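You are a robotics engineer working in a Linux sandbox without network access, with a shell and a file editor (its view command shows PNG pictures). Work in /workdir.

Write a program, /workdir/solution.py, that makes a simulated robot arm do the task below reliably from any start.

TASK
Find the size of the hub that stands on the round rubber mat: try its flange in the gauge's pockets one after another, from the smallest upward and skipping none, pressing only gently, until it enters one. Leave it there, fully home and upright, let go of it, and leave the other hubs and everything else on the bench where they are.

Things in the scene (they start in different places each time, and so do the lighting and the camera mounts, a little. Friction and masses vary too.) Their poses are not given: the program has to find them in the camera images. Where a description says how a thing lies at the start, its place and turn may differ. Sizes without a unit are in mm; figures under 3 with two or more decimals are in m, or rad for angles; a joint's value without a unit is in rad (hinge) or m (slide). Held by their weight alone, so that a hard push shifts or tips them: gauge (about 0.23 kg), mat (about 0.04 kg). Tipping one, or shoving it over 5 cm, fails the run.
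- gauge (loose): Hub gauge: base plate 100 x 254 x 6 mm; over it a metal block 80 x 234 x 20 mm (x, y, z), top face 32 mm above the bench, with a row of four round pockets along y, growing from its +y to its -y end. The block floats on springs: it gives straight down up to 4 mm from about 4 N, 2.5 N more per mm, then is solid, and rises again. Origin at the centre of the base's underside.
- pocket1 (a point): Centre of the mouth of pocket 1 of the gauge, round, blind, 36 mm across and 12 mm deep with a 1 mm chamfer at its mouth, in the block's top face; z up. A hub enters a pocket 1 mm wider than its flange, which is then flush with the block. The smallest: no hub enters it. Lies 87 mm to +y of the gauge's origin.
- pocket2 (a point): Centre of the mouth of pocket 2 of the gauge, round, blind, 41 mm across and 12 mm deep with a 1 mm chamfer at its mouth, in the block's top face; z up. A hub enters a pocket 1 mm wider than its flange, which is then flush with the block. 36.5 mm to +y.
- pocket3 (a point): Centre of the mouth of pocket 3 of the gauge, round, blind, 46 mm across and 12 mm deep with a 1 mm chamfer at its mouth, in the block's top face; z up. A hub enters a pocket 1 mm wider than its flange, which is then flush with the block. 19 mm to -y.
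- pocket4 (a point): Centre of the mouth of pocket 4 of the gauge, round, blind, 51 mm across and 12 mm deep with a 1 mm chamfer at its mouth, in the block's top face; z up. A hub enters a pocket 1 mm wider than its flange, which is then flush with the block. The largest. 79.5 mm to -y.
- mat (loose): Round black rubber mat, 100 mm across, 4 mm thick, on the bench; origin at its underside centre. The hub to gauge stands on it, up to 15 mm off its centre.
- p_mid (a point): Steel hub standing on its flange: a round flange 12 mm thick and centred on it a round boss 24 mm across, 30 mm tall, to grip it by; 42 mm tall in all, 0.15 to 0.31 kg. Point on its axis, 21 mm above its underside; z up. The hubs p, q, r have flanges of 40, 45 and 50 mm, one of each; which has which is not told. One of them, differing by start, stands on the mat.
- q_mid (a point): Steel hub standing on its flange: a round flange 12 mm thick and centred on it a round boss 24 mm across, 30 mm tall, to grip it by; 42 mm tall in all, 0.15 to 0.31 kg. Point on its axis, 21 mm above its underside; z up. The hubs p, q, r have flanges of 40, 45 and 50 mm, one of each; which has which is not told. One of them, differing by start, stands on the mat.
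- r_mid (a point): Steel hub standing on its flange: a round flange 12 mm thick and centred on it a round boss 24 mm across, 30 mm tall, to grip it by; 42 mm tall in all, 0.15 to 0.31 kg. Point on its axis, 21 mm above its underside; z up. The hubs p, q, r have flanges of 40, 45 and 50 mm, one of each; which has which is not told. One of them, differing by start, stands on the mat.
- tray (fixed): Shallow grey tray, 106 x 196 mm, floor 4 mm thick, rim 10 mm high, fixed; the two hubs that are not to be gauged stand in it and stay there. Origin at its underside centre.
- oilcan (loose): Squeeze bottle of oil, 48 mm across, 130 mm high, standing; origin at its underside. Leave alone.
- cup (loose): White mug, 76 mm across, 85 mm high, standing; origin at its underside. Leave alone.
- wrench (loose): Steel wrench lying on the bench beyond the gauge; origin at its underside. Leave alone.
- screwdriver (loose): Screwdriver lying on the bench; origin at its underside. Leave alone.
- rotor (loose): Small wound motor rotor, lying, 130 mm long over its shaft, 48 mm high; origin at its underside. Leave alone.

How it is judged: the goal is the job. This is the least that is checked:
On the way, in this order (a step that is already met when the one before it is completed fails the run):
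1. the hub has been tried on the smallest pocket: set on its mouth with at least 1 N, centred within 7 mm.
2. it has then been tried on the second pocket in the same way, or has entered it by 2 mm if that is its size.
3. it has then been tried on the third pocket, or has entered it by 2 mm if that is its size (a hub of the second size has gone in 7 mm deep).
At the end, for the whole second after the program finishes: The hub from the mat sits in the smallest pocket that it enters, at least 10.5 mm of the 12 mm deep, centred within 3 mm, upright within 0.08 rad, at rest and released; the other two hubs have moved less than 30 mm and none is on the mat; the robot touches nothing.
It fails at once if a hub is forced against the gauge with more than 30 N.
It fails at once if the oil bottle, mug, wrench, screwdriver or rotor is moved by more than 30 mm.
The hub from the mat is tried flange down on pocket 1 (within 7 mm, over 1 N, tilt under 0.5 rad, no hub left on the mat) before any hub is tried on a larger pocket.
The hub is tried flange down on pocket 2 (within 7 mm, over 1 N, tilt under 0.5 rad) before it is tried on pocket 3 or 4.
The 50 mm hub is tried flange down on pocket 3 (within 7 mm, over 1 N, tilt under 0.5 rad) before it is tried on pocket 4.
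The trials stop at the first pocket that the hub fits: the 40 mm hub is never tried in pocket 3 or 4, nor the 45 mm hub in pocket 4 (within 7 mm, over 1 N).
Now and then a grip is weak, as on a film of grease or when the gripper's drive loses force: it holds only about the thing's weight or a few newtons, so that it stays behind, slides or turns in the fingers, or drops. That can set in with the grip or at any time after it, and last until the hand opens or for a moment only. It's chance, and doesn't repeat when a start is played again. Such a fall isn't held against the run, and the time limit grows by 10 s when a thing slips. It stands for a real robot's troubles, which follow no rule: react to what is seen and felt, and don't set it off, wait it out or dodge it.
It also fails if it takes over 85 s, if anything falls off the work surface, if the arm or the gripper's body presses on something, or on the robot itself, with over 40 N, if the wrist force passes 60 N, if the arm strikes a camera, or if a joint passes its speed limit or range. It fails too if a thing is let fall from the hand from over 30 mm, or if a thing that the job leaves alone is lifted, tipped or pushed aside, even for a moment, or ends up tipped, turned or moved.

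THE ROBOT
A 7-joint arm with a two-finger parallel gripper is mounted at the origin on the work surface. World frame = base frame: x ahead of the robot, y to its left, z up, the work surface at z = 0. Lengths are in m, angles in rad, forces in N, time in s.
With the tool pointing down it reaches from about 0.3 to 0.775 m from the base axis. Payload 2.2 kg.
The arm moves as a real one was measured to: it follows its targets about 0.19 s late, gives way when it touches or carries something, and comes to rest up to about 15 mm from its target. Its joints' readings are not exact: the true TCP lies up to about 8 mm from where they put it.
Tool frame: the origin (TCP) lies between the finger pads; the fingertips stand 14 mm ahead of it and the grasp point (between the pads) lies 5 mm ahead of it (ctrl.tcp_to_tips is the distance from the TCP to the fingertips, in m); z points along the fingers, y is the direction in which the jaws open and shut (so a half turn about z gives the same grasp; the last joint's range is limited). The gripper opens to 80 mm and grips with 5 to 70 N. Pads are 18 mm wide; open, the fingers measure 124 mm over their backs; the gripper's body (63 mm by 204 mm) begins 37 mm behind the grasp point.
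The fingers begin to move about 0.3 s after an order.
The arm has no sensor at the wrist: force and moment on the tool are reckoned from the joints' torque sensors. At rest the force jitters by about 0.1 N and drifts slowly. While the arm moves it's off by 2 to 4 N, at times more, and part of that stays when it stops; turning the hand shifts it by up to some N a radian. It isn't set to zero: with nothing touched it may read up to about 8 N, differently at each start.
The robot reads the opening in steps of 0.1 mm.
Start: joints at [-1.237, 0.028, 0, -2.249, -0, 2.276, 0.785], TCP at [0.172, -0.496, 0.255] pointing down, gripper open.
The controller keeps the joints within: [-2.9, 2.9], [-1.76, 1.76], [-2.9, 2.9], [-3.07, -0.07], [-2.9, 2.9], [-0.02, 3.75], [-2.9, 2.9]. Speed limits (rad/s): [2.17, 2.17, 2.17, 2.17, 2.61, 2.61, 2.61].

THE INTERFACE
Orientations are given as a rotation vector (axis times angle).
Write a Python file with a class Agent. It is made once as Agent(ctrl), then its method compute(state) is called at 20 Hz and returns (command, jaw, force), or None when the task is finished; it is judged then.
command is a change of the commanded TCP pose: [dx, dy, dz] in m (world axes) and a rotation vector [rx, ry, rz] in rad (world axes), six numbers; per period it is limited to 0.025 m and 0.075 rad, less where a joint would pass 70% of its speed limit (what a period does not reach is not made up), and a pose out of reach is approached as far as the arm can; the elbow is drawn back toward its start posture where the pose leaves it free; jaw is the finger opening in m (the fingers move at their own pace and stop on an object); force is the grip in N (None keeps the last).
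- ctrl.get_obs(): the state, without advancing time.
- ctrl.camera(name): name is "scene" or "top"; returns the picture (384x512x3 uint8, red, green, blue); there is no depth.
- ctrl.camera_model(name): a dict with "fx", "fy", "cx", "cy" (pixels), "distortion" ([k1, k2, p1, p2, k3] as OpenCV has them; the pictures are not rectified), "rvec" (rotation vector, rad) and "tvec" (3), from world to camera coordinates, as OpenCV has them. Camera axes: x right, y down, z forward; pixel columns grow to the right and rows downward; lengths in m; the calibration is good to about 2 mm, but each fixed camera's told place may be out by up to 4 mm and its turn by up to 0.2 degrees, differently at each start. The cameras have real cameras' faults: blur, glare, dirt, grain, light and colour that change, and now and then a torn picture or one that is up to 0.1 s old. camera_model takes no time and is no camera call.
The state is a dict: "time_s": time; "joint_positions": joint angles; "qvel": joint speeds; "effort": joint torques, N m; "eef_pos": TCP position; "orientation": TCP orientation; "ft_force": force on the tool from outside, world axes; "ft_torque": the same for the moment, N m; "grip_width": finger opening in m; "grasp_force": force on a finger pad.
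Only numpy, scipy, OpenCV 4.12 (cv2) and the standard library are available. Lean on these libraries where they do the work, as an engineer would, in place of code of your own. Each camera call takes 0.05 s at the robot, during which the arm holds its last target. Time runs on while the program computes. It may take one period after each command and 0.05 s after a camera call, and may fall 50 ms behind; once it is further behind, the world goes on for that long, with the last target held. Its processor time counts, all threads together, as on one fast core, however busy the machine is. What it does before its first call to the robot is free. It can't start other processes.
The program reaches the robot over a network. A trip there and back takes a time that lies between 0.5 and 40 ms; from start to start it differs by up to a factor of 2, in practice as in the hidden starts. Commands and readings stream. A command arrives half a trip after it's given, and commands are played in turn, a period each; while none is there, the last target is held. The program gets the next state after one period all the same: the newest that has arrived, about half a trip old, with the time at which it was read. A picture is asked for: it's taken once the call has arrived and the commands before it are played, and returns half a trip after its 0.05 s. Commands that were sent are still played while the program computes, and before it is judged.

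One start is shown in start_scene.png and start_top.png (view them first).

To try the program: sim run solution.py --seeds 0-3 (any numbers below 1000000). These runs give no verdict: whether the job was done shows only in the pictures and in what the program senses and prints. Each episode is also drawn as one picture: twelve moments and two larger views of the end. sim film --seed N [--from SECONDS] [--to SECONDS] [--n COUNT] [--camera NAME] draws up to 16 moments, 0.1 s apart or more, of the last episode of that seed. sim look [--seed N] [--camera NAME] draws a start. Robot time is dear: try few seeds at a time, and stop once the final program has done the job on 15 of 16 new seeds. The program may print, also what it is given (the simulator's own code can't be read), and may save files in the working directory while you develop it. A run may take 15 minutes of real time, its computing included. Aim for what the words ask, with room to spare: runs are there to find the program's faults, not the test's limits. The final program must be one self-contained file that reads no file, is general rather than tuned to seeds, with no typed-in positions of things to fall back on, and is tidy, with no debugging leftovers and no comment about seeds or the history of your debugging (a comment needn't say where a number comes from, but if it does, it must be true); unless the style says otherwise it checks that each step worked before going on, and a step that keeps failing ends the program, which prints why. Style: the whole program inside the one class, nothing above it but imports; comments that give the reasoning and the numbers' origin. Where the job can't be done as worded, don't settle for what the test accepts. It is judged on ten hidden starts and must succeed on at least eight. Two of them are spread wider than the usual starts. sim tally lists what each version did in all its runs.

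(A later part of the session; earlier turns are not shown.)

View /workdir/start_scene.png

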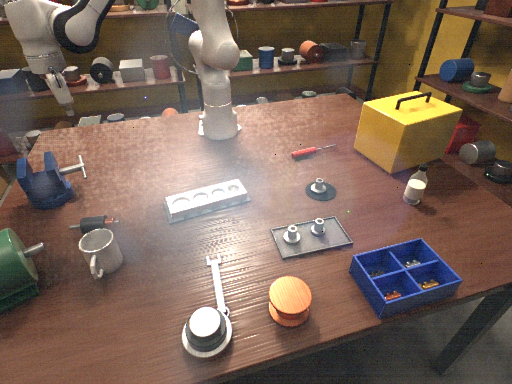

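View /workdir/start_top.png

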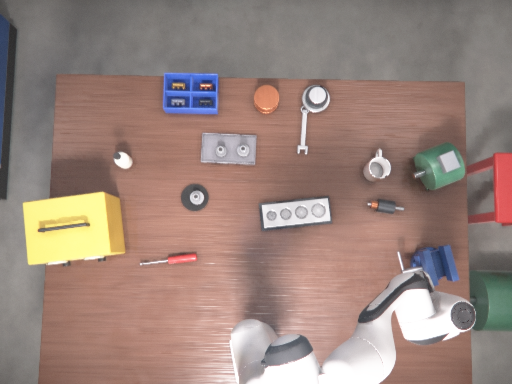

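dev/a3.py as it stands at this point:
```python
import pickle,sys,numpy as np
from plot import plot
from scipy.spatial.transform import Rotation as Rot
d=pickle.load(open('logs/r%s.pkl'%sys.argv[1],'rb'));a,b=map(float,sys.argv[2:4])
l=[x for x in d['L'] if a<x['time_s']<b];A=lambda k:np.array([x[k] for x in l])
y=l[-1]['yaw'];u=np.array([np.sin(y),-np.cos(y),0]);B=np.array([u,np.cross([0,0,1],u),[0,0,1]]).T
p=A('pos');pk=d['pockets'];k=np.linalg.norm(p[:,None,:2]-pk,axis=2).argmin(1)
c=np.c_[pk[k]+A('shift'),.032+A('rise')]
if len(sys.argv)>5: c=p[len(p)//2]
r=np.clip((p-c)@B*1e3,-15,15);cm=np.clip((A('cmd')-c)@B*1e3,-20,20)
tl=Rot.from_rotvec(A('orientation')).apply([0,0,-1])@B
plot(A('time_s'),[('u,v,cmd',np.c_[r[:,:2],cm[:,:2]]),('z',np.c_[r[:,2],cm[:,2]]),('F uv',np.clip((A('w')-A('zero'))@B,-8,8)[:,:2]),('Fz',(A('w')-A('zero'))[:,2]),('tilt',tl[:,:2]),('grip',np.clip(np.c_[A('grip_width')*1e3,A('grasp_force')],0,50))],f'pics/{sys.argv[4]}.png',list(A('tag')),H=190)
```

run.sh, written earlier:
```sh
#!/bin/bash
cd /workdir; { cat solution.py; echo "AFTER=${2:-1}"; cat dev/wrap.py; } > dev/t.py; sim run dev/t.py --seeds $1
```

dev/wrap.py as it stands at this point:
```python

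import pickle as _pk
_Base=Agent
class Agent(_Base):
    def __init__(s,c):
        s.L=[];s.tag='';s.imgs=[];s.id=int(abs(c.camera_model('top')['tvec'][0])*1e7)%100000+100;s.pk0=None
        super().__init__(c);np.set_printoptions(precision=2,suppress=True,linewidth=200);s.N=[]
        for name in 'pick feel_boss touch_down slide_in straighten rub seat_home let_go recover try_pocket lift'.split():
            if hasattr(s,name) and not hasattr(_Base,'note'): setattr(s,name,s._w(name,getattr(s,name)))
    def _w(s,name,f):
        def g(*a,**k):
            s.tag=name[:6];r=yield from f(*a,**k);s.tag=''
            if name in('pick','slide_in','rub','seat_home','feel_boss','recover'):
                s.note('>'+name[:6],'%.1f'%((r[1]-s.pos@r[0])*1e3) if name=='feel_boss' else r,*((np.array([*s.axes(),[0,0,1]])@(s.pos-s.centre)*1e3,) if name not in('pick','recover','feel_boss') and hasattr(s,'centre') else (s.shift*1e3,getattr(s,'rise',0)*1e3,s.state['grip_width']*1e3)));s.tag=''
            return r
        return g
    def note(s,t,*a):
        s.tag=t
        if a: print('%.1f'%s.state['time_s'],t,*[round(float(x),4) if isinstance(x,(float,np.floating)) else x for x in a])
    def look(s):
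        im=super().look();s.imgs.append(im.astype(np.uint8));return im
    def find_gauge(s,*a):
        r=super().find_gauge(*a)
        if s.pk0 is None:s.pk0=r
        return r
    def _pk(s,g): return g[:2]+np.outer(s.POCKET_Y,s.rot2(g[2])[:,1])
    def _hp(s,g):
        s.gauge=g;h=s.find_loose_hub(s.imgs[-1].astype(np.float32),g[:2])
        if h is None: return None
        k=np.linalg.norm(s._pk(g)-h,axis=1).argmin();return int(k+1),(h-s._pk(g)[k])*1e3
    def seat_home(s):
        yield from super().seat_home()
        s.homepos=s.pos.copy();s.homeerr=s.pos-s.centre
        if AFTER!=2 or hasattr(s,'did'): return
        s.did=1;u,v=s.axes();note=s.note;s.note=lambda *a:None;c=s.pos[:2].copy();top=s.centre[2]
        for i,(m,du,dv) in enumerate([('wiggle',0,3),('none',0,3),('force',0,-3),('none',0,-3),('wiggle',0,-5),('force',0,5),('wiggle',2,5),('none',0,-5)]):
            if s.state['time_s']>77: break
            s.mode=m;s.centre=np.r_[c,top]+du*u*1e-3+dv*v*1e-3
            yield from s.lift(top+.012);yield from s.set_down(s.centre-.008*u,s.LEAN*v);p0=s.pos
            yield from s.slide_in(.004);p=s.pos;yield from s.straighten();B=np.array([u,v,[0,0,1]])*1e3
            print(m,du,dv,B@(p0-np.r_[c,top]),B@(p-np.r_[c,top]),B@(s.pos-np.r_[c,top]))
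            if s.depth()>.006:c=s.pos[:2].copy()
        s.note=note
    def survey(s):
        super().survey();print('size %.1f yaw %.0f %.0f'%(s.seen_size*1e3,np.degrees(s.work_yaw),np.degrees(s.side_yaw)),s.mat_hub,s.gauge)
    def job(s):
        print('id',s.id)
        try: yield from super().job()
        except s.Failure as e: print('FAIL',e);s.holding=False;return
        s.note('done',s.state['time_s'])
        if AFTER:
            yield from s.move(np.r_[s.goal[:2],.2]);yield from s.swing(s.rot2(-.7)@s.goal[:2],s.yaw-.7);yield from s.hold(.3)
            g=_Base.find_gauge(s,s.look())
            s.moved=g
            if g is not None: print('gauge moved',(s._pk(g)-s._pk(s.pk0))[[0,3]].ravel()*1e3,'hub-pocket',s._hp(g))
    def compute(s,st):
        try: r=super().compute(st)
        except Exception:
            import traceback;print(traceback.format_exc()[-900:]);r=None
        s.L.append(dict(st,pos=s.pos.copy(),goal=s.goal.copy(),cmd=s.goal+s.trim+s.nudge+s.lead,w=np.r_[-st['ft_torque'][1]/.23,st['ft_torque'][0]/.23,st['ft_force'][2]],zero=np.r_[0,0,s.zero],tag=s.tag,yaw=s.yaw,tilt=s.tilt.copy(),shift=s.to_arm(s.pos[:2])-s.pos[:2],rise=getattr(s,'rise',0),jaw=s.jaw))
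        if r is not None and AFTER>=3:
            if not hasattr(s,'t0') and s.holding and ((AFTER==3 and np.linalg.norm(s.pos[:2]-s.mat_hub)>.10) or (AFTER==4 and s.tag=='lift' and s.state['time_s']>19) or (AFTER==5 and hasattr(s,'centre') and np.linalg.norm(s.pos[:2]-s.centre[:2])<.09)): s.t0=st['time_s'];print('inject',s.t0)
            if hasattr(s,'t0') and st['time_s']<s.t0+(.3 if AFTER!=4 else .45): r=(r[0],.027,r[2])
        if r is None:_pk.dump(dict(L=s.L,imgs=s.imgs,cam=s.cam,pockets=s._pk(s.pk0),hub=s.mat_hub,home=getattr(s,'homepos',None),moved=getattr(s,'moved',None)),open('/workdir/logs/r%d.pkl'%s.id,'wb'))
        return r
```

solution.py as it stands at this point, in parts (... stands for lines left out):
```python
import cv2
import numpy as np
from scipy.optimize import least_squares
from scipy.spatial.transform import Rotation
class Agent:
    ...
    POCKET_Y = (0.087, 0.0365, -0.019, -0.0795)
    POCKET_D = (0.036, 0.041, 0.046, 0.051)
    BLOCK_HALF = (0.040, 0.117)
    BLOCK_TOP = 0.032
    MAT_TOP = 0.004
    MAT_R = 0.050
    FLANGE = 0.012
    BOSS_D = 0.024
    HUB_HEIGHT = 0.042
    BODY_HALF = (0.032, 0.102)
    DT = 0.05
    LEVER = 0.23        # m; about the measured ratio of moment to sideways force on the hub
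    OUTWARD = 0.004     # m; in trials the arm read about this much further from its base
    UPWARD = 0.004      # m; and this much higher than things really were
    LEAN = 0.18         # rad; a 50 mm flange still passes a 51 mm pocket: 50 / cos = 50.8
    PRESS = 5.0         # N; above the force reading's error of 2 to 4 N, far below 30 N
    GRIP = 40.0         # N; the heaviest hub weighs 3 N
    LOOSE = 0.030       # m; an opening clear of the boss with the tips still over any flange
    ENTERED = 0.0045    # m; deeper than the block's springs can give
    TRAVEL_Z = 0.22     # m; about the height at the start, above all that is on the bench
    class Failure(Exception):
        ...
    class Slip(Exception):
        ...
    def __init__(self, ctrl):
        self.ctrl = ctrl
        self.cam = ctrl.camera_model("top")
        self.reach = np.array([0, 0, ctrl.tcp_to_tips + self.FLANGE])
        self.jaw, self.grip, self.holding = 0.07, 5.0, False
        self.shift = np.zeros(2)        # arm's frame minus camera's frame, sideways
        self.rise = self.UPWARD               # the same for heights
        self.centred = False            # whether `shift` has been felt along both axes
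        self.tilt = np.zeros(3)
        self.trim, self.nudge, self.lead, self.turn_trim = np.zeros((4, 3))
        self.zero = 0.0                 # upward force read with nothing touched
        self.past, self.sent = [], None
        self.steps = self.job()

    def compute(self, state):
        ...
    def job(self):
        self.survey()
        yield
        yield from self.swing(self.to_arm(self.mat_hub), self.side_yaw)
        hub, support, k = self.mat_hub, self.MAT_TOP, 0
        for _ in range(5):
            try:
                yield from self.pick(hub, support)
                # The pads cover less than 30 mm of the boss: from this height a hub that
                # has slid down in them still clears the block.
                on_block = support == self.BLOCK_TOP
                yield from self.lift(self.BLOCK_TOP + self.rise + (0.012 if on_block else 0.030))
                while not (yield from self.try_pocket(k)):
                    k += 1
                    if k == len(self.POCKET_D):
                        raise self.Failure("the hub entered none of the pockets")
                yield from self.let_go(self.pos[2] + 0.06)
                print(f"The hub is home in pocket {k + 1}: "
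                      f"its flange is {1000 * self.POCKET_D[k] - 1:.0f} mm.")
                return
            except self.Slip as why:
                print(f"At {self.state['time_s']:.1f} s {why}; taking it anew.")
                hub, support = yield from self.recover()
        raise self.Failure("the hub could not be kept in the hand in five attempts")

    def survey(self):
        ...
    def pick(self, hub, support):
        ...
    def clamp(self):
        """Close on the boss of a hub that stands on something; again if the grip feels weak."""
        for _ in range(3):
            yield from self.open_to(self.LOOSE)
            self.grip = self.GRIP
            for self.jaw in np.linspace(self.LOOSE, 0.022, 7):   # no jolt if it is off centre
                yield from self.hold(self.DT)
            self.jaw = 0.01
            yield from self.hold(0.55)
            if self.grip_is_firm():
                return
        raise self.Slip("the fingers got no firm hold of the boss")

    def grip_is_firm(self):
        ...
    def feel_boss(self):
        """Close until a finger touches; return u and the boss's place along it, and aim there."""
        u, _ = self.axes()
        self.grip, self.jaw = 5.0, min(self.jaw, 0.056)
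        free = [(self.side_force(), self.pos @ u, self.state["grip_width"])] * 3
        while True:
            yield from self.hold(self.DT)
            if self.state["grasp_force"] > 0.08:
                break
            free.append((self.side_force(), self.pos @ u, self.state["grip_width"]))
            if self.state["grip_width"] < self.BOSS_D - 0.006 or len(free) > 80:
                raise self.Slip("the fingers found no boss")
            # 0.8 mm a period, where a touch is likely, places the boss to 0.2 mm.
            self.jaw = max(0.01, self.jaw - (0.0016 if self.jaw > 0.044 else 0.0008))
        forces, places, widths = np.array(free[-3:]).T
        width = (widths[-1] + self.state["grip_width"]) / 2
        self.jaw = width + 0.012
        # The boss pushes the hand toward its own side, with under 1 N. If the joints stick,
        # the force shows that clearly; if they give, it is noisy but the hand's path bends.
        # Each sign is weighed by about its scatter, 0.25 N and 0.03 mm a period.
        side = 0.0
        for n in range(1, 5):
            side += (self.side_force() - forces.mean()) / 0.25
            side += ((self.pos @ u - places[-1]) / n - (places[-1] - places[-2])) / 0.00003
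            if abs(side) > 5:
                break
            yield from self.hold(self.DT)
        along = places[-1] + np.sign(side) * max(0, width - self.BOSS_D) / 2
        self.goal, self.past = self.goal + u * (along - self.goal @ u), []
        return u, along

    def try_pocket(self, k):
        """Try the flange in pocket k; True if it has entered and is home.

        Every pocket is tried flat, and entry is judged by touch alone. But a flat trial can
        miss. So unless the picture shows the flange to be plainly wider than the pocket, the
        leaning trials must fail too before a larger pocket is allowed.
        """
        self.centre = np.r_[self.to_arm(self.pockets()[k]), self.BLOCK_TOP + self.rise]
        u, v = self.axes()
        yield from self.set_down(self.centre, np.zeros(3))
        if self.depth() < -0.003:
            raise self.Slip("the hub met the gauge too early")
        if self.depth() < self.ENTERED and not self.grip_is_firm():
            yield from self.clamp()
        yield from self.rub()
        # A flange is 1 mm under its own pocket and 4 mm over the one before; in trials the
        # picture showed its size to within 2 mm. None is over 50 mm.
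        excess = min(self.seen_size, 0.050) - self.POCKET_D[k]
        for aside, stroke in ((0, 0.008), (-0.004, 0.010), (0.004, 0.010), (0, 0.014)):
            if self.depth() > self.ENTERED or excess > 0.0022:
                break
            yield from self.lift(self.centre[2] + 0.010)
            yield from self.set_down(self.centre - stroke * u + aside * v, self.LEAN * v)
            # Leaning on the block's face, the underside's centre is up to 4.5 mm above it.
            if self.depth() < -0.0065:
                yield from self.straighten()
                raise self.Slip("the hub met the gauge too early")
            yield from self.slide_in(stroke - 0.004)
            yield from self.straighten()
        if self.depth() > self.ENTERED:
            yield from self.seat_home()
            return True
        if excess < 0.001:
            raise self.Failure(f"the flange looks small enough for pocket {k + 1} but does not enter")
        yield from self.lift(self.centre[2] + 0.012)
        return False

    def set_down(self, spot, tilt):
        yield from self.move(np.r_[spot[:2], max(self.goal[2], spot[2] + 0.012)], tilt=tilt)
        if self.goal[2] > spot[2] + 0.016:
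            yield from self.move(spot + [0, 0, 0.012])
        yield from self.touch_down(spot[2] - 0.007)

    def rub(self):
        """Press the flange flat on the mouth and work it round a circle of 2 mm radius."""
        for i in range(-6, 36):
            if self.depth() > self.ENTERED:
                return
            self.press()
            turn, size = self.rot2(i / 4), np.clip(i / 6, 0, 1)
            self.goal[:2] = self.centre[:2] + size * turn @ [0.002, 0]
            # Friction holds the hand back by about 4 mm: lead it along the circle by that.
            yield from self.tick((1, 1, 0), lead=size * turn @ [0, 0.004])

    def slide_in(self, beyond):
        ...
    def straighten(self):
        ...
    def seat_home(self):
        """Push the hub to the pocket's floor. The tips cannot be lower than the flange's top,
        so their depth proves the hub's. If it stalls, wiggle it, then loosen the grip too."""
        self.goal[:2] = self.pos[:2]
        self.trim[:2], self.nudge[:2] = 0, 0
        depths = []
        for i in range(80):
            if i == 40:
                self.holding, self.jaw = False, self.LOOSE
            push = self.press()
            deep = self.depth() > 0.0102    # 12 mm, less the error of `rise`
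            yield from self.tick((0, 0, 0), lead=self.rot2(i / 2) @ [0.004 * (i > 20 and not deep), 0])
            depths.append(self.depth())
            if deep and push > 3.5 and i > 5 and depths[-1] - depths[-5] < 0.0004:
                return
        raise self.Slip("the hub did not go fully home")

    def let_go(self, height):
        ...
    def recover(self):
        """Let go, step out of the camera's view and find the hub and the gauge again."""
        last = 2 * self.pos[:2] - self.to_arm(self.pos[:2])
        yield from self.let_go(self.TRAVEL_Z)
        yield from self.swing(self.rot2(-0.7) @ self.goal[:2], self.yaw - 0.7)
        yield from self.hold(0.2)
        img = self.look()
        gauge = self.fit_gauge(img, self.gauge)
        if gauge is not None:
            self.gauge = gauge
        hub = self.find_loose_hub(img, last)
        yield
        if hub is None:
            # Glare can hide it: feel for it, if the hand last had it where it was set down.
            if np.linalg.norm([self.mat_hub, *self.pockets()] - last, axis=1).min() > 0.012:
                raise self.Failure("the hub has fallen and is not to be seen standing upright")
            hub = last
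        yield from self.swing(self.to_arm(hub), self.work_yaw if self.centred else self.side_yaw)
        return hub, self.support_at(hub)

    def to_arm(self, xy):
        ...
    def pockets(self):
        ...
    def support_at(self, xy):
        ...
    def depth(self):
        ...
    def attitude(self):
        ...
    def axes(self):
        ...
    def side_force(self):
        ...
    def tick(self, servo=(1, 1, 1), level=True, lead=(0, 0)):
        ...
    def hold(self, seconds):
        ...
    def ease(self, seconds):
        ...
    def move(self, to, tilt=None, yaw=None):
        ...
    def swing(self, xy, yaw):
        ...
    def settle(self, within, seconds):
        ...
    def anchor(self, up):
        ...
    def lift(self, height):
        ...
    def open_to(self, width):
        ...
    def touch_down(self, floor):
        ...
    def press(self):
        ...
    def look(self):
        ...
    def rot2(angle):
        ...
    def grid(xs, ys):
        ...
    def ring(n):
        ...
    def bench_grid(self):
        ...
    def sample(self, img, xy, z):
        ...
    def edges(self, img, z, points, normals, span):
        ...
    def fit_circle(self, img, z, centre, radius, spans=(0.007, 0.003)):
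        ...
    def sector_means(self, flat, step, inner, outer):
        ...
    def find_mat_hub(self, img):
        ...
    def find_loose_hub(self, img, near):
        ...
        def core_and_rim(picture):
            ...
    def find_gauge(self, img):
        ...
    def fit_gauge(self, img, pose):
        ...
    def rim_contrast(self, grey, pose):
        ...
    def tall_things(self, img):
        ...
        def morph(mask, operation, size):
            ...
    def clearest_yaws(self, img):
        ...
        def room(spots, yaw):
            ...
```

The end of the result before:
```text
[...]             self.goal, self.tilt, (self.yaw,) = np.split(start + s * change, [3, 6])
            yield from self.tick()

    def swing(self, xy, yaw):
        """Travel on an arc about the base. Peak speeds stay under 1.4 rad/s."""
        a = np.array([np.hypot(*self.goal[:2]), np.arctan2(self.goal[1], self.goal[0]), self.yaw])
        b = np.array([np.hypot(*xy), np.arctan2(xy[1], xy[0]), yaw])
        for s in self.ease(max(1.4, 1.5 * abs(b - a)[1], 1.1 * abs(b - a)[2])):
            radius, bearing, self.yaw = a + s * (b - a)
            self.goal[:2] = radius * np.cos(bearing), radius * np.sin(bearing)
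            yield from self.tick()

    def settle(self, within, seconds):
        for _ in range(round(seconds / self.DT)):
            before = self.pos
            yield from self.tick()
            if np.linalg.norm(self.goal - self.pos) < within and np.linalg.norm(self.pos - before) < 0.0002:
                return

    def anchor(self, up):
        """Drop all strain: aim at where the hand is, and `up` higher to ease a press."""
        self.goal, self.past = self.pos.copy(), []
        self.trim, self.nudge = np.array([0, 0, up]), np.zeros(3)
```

```bash
cd /workdir; python3 - <<'E'
s=open('solution.py').read()
def R(a,b):
    global s
    assert s.count(a)==1,a
    s=s.replace(a,b)
def between(a,b,new):
    global s
    i=s.index(a);j=s.index(b,i);s=s[:i]+new+s[j:]
between('    def set_down(','    def rub(','''    def set_down(self, spot, tilt):
        """Go over the spot, then sink by touch all the way: the hub may hang lower than it should."""
        yield from self.move(np.r_[spot[:2], max(self.goal[2], spot[2] + 0.012)], tilt=tilt)
        yield from self.touch_down(spot[2] - 0.007)

''')
between('        self.shift = np.zeros(2) ','        self.steps = self.job()','''        # What the camera has seen, in its own frame.
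        self.gauge = self.mat = self.mat_hub = self.seen_size = self.first_picture = None
        self.work_yaw = self.side_yaw = None
        # The arm's frame minus the camera's.
        self.shift = np.zeros(2)        # sideways
        self.centred = False            # whether `shift` has been felt along both axes
        self.rise = self.UPWARD         # in height
        # Where the hand is and where it is meant to be.
        self.state = self.pos = self.rot = self.goal = self.yaw = None
        self.tilt = np.zeros(3)
        self.centre = None              # mouth of the pocket being tried
        # Corrections to the goal: integral, proportional, friction lead, integral of the turn.
        self.trim, self.nudge, self.lead, self.turn_trim = np.zeros((4, 3))
        self.past, self.sent = [], None
        self.zero = 0.0                 # upward force read with nothing touched
''')
R('''            for self.jaw in np.linspace(self.LOOSE, 0.022, 7):   # no jolt if it is off centre
''','''            for width in np.linspace(self.LOOSE, 0.022, 7):     # no jolt if it is off centre
                self.jaw = width
''')
R('''                # The pads cover less than 30 mm of the boss: from this height a hub that
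                # has slid down in them still clears the block.
''','''                # Coming from beside the gauge, go 30 mm higher than the block: the boss is
                # that tall, so a hub that has slid down in the fingers still clears it.
''')
R('''        for aside, stroke in ((0''','''        # Each further trial starts further back or to one side, to widen the catch.
        for aside, stroke in ((0''')
R("# Each sign is weighed by about its scatter","# Each of the two is weighed by about its scatter")
R('''        yield from self.swing(self.rot2(-0.7)''','''        # A swing of 0.7 rad takes the arm about 0.3 m aside.
        yield from self.swing(self.rot2(-0.7)''')
open('solution.py','w').write(s)
w=open('dev/wrap.py').read()
w=w.replace("and hasattr(s,'centre')","and s.centre is not None")
open('dev/wrap.py','w').write(w)
E
./run.sh 100,115,134,145 2>&1 | grep -v -e printed -e ' done ' -e '^    id'
```

```text
seed 100: ran (38.75 s, 2.0 s of it while the program computed)
  peaks (forces smoothed over 0.04 s; joint_speed as a share of its limit): {'wrist_N': 5.29, 'joint_speed': 0.43}
    size 45.5 yaw 5 -45 [0.53 0.32] [ 0.5  -0.04 -0.27]
    7.6 >feel_b -7.6 [0. 0.] 4.0 38.9
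    10.8 >feel_b -1.1 [0. 0.] 4.0 26.1
    14.4 >pick None [3.02 6.41] 4.8065 23.2
    22.1 >rub None [-1.15  0.75 -1.05]
    27.6 >rub None [-0.57  1.98 -1.35]
    31.4 >rub None [ 0.26  0.36 -7.36]
    32.1 >seat_h None [  0.31   0.01 -12.88]
    The hub is home in pocket 3: its flange is 45 mm.
    gauge moved [-0.27  0.09 -0.59  0.18] hub-pocket (3, array([-0.56,  0.05]))
seed 115: ran (48.18 s, 2.81 s of it while the program computed)
  peaks (forces smoothed over 0.04 s; joint_speed as a share of its limit): {'wrist_N': 7.31, 'joint_speed': 0.39}
    size 44.6 yaw 145 195 [0.47 0.14] [ 0.54 -0.16  0.19]
    11.1 >feel_b -0.1 [0. 0.] 4.0 24.5
    14.3 >feel_b -0.3 [0. 0.] 4.0 24.5
    16.7 >pick None [-0.38 -0.15] 3.7587 23.2
    24.1 >rub None [ 0.45 -0.47 -0.42]
    29.2 >rub None [ 0.65 -0.84 -0.31]
    34.7 >rub None [ 1.   -1.84 -0.57]
    39.0 >slide_ None [-1.58 -1.45 -4.51]
    41.0 >seat_h None [ -2.38  -2.64 -11.01]
    The hub is home in pocket 3: its flange is 45 mm.
    gauge moved [ 1.81 -1.47  1.88 -1.46] hub-pocket (3, array([-1.93,  0.33]))
seed 134: ran (54.63 s, 3.35 s of it while the program computed)
  peaks (forces smoothed over 0.04 s; joint_speed as a share of its limit): {'wrist_N': 5.72, 'joint_speed': 0.42}
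    size 44.8 yaw 70 20 [0.54 0.17] [ 0.59 -0.21  0.17]
    8.8 >feel_b -2.8 [0. 0.] 4.0 29.4
    11.6 >feel_b 4.9 [0. 0.] 4.0 33.4
    15.1 >pick None [2.74 3.64] 4.7721 23.2
    At 20.3 s the hub met the gauge too early; taking it anew.
    25.7 >recove (array([ 0.58, -0.12]), 0.032) [2.74 3.64] 4.7721 50.0
    29.8 >feel_b 0.8 [2.74 3.64] 4.7721 24.6
    32.6 >pick None [3.14 4.71] 4.7721 23.2
    37.6 >rub None [ 1.29  0.82 -1.42]
    42.8 >rub None [ 0.49  0.52 -0.27]
    46.3 >rub None [ 0.69  0.09 -7.39]
    47.6 >seat_h None [ -0.1    0.09 -12.06]
    The hub is home in pocket 3: its flange is 45 mm.
    gauge moved [ 0.14 -0.23  0.3  -0.21] hub-pocket (3, array([-1.6,  2.5]))
seed 145: ran (35.29 s, 2.36 s of it while the program computed)
  peaks (forces smoothed over 0.04 s; joint_speed as a share of its limit): {'wrist_N': 5.33, 'joint_speed': 0.42}
    size 39.6 yaw 80 30 [0.48 0.24] [ 0.46 -0.17 -0.17]
    8.7 >feel_b 0.4 [0. 0.] 4.0 24.6
    11.5 >feel_b 4.2 [0. 0.] 4.0 31.8
    14.9 >pick None [3.11 1.04] 4.3796 23.2
    22.7 >rub None [ 1.07  0.35 -1.55]
    27.7 >rub None [-0.72  0.11 -4.79]
    28.5 >seat_h None [ -1.17   0.42 -12.33]
    The hub is home in pocket 2: its flange is 40 mm.
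    gauge moved [-1.02  2.12 -0.16  1.98] hub-pocket (2, array([-0.91,  1.34]))
seed 100 drawn, picture: /workdir/pics/film_59_100.png
seed 115 drawn, picture: /workdir/pics/film_59_115.png
seed 134 drawn, picture: /workdir/pics/film_59_134.png
seed 145 drawn, picture: /workdir/pics/film_59_145.png
4 run
```

```bash
cd /workdir; python3 - <<'E'
import pickle,glob,os,numpy as np
for f in sorted(glob.glob('logs/r*.pkl'),key=os.path.getmtime)[-4:]:
    d=pickle.load(open(f,'rb'));q=np.array([x['joint_positions'] for x in d['L']]);print(f,d['hub'].round(2),q.min(0).round(2),q.max(0).round(2))
    h=d['hub'].round(2).tolist();i=f[6:-4]
    if h==[.54,.17]:os.system(f'python3 dev/a3.py {i} 14 21 a0')
    if h==[.47,.14]:os.system(f'python3 dev/a3.py {i} 32 43 a1')
E
```

View /workdir/pics/a0.png

View /workdir/pics/a1.png

```text
logs/r78195.pkl [0.48 0.24] [-1.24 -0.05 -0.29 -2.46 -0.26  2.27 -0.9 ] [ 0.42  0.54  0.58 -2.2   0.07  2.82  0.91]
logs/r9132.pkl [0.53 0.32] [-1.24  0.   -0.29 -2.39 -0.22  2.17  0.59] [ 0.53  0.7   0.48 -1.88  0.05  2.79  2.26]
logs/r14766.pkl [0.47 0.14] [-1.24 -0.05 -0.26 -2.43 -0.19  2.28 -2.36] [ 0.4   0.56  0.36 -2.07  0.12  2.84  0.79]
logs/r23117.pkl [0.54 0.17] [-1.24  0.03 -0.27 -2.25 -0.24  2.19 -0.85] [ 0.27  0.7   0.53 -1.81  0.11  2.67  0.9 ]
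```

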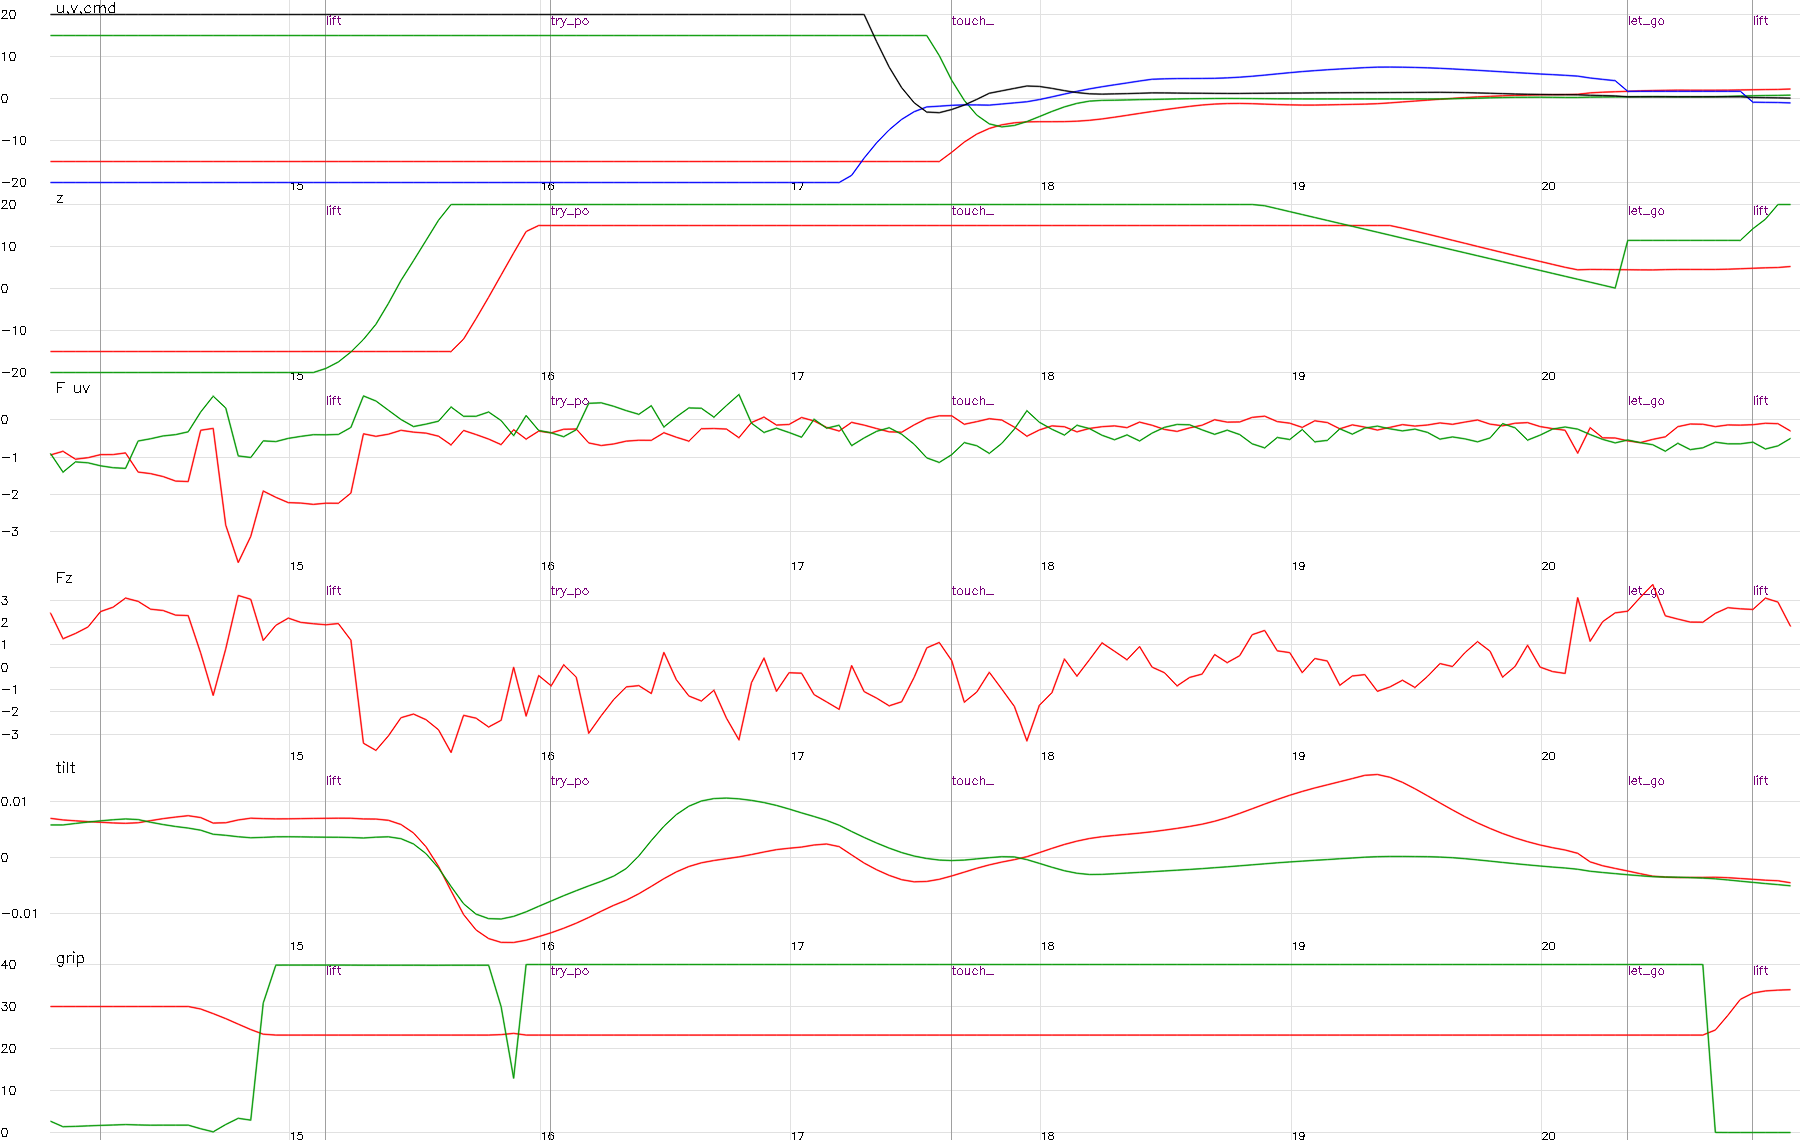

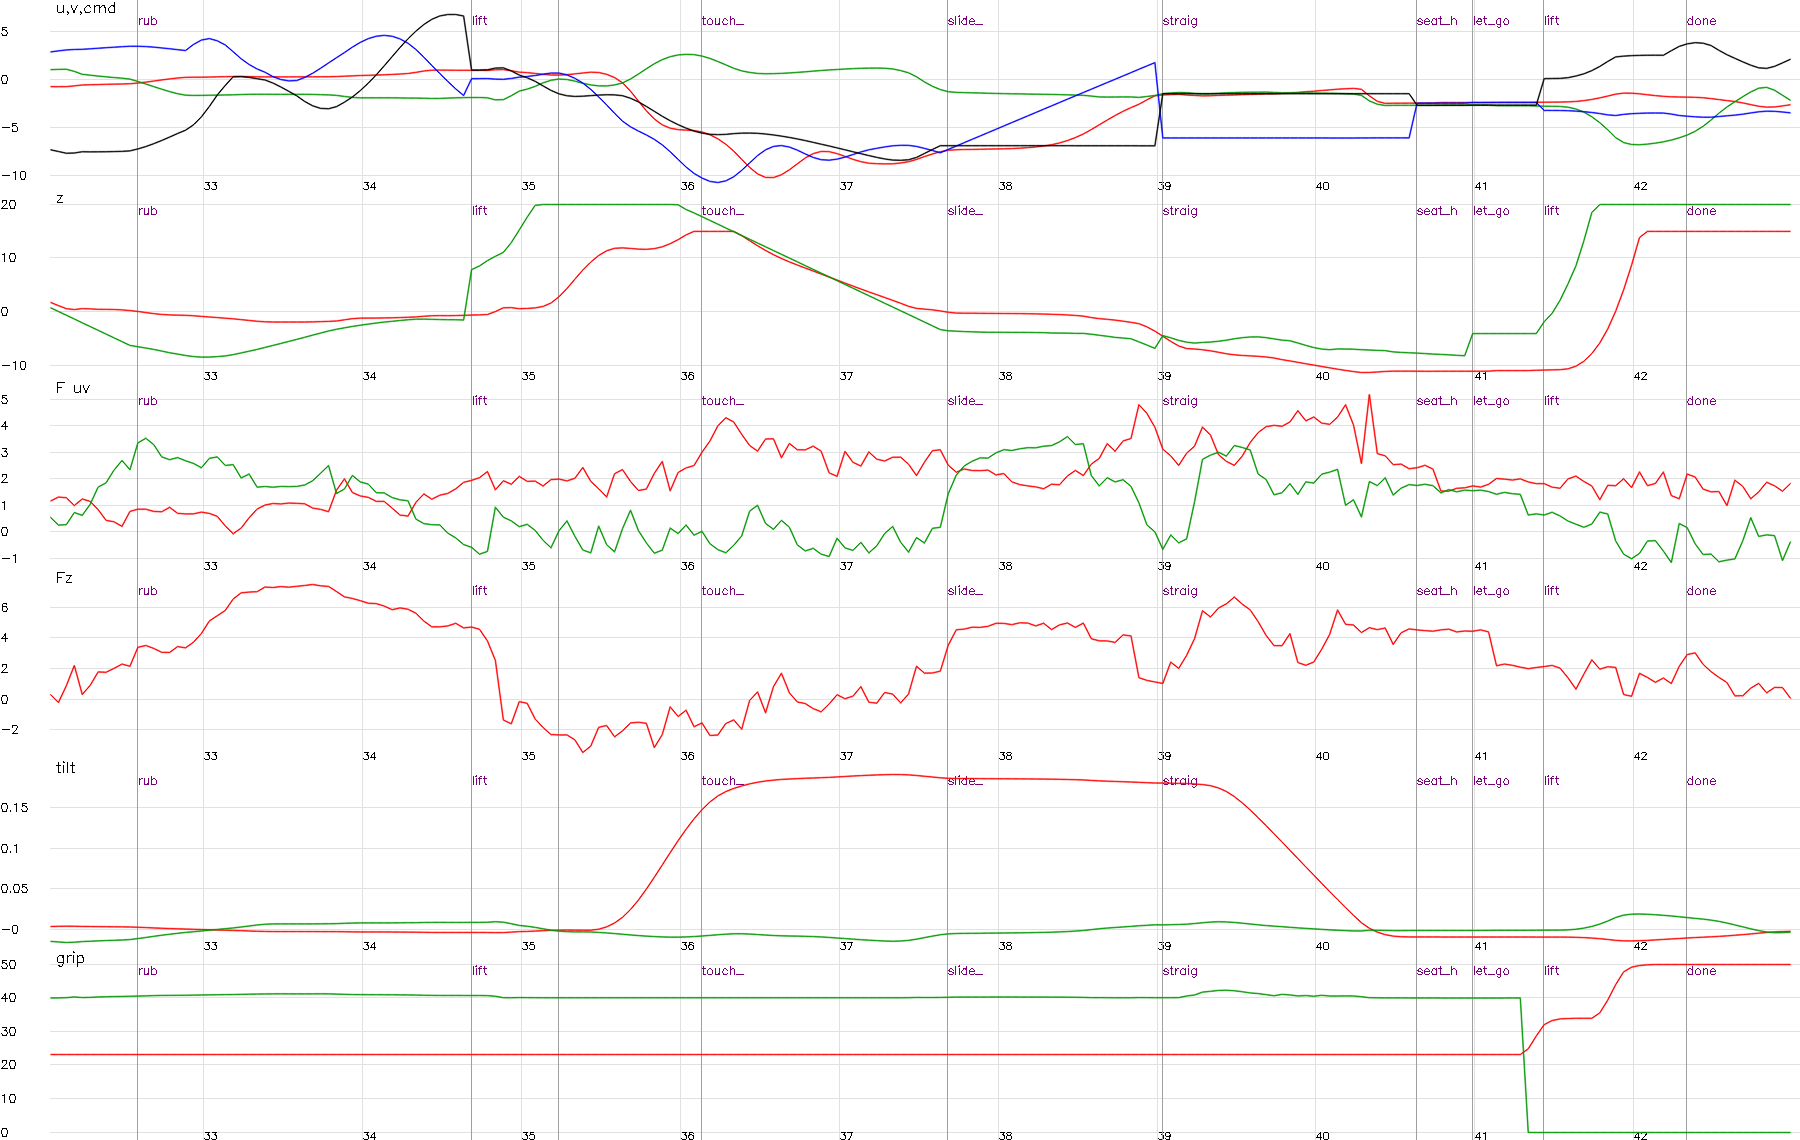

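```bash
cd /workdir; python3 - <<'E'
s=open('solution.py').read()
def R(a,b):
    global s
    assert s.count(a)==1,a
    s=s.replace(a,b)
R('''        if self.depth() < self.ENTERED and not self.grip_is_firm():
            yield from self.clamp()
''','''        if self.depth() < self.ENTERED:
            self.face = min(self.depth(), 0)
            if not self.grip_is_firm():
                yield from self.clamp()
''')
R("deep = self.depth() > 0.0102    # 12 mm, less the error of `rise`","deep = self.depth() - self.face > 0.0102    # 12 mm, less the error of the heights")
R('''        self.centre = None ''','''        self.face = 0.0                 # depth at which the block was met, if above the expected
        self.centre = None ''')
R("work it round a circle of 2 mm radius.","work it round, up to 2 mm off centre.")
open('solution.py','w').write(s)
E
sim run solution.py --seeds 1000-1007 | grep -v printed; sim run solution.py --seeds 1008-1015 | grep -v printed
```

```text
seed 1000: ran (30.42 s, 1.69 s of it while the program computed)
  peaks (forces smoothed over 0.04 s; joint_speed as a share of its limit): {'wrist_N': 8.38, 'joint_speed': 0.42}
    The hub is home in pocket 2: its flange is 40 mm.
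seed 1001: stopped at 16.82 s: the arm or the gripper's body pressed on something with over 40 N (gripper body/arm wrist3 on supply_c0) (16.82 s, 1.18 s of it while the program computed)
  peaks (forces smoothed over 0.04 s; joint_speed as a share of its limit): {'wrist_N': 31.55, 'joint_speed': 0.42}
seed 1002: ran (35.99 s, 1.72 s of it while the program computed)
  peaks (forces smoothed over 0.04 s; joint_speed as a share of its limit): {'wrist_N': 6.4, 'joint_speed': 0.43}
    The hub is home in pocket 3: its flange is 45 mm.
seed 1003: ran (35.78 s, 2.12 s of it while the program computed)
  peaks (forces smoothed over 0.04 s; joint_speed as a share of its limit): {'wrist_N': 6.08, 'joint_speed': 0.42}
    The hub is home in pocket 3: its flange is 45 mm.
seed 1004: ran (42.56 s, 1.18 s of it while the program computed)
  peaks (forces smoothed over 0.04 s; joint_speed as a share of its limit): {'wrist_N': 5.19, 'joint_speed': 0.41}
    The hub is home in pocket 3: its flange is 45 mm.
seed 1005: ran (34.28 s, 1.03 s of it while the program computed)
  peaks (forces smoothed over 0.04 s; joint_speed as a share of its limit): {'wrist_N': 5.85, 'joint_speed': 0.43}
    The hub is home in pocket 3: its flange is 45 mm.
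seed 1006: ran (35.2 s, 1.22 s of it while the program computed)
  peaks (forces smoothed over 0.04 s; joint_speed as a share of its limit): {'wrist_N': 6.16, 'joint_speed': 0.42}
    The hub is home in pocket 3: its flange is 45 mm.
seed 1007: ran (36.04 s, 1.18 s of it while the program computed)
  peaks (forces smoothed over 0.04 s; joint_speed as a share of its limit): {'wrist_N': 7.05, 'joint_speed': 0.43}
    The hub is home in pocket 2: its flange is 40 mm.
seed 1000 drawn, picture: /workdir/pics/film_67_1000.png
seed 1001 drawn, picture: /workdir/pics/film_67_1001.png
seed 1002 drawn, picture: /workdir/pics/film_67_1002.png
seed 1003 drawn, picture: /workdir/pics/film_67_1003.png
seed 1004 drawn, picture: /workdir/pics/film_67_1004.png
seed 1005 drawn, picture: /workdir/pics/film_67_1005.png
seed 1006 drawn, picture: /workdir/pics/film_67_1006.png
seed 1007 drawn, picture: /workdir/pics/film_67_1007.png
8 run
seed 1008: ran (35.38 s, 1.22 s of it while the program computed)
  peaks (forces smoothed over 0.04 s; joint_speed as a share of its limit): {'wrist_N': 6.35, 'joint_speed': 0.38}
    The hub is home in pocket 3: its flange is 45 mm.
seed 1009: ran (52.97 s, 1.81 s of it while the program computed)
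  peaks (forces smoothed over 0.04 s; joint_speed as a share of its limit): {'wrist_N': 7.16, 'joint_speed': 0.4}
    The hub is home in pocket 4: its flange is 50 mm.
seed 1010: ran (32.9 s, 2.67 s of it while the program computed)
  peaks (forces smoothed over 0.04 s; joint_speed as a share of its limit): {'wrist_N': 7.61, 'joint_speed': 0.4}
    The hub is home in pocket 2: its flange is 40 mm.
seed 1011: ran (37.28 s, 1.2 s of it while the program computed)
  peaks (forces smoothed over 0.04 s; joint_speed as a share of its limit): {'wrist_N': 7.45, 'joint_speed': 0.42}
    The hub is home in pocket 2: its flange is 40 mm.
seed 1012: ran (39.67 s, 1.24 s of it while the program computed)
  peaks (forces smoothed over 0.04 s; joint_speed as a share of its limit): {'wrist_N': 7.74, 'joint_speed': 0.42}
    The hub is home in pocket 4: its flange is 50 mm.
seed 1013: ran (34.2 s, 1.13 s of it while the program computed)
  peaks (forces smoothed over 0.04 s; joint_speed as a share of its limit): {'wrist_N': 6.06, 'joint_speed': 0.43}
    The hub is home in pocket 3: its flange is 45 mm.
seed 1014: ran (34.61 s, 1.05 s of it while the program computed)
  peaks (forces smoothed over 0.04 s; joint_speed as a share of its limit): {'wrist_N': 8.33, 'joint_speed': 0.42}
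    The hub is home in pocket 3: its flange is 45 mm.
seed 1015: ran (46.08 s, 1.04 s of it while the program computed)
  peaks (forces smoothed over 0.04 s; joint_speed as a share of its limit): {'wrist_N': 7.76, 'joint_speed': 0.43}
    The hub is home in pocket 4: its flange is 50 mm.
seed 1008 drawn, picture: /workdir/pics/film_75_1008.png
seed 1009 drawn, picture: /workdir/pics/film_75_1009.png
seed 1010 drawn, picture: /workdir/pics/film_75_1010.png
seed 1011 drawn, picture: /workdir/pics/film_75_1011.png
seed 1012 drawn, picture: /workdir/pics/film_75_1012.png
seed 1013 drawn, picture: /workdir/pics/film_75_1013.png
seed 1014 drawn, picture: /workdir/pics/film_75_1014.png
seed 1015 drawn, picture: /workdir/pics/film_75_1015.png
8 run
```

View /workdir/pics/film_67_1001.png

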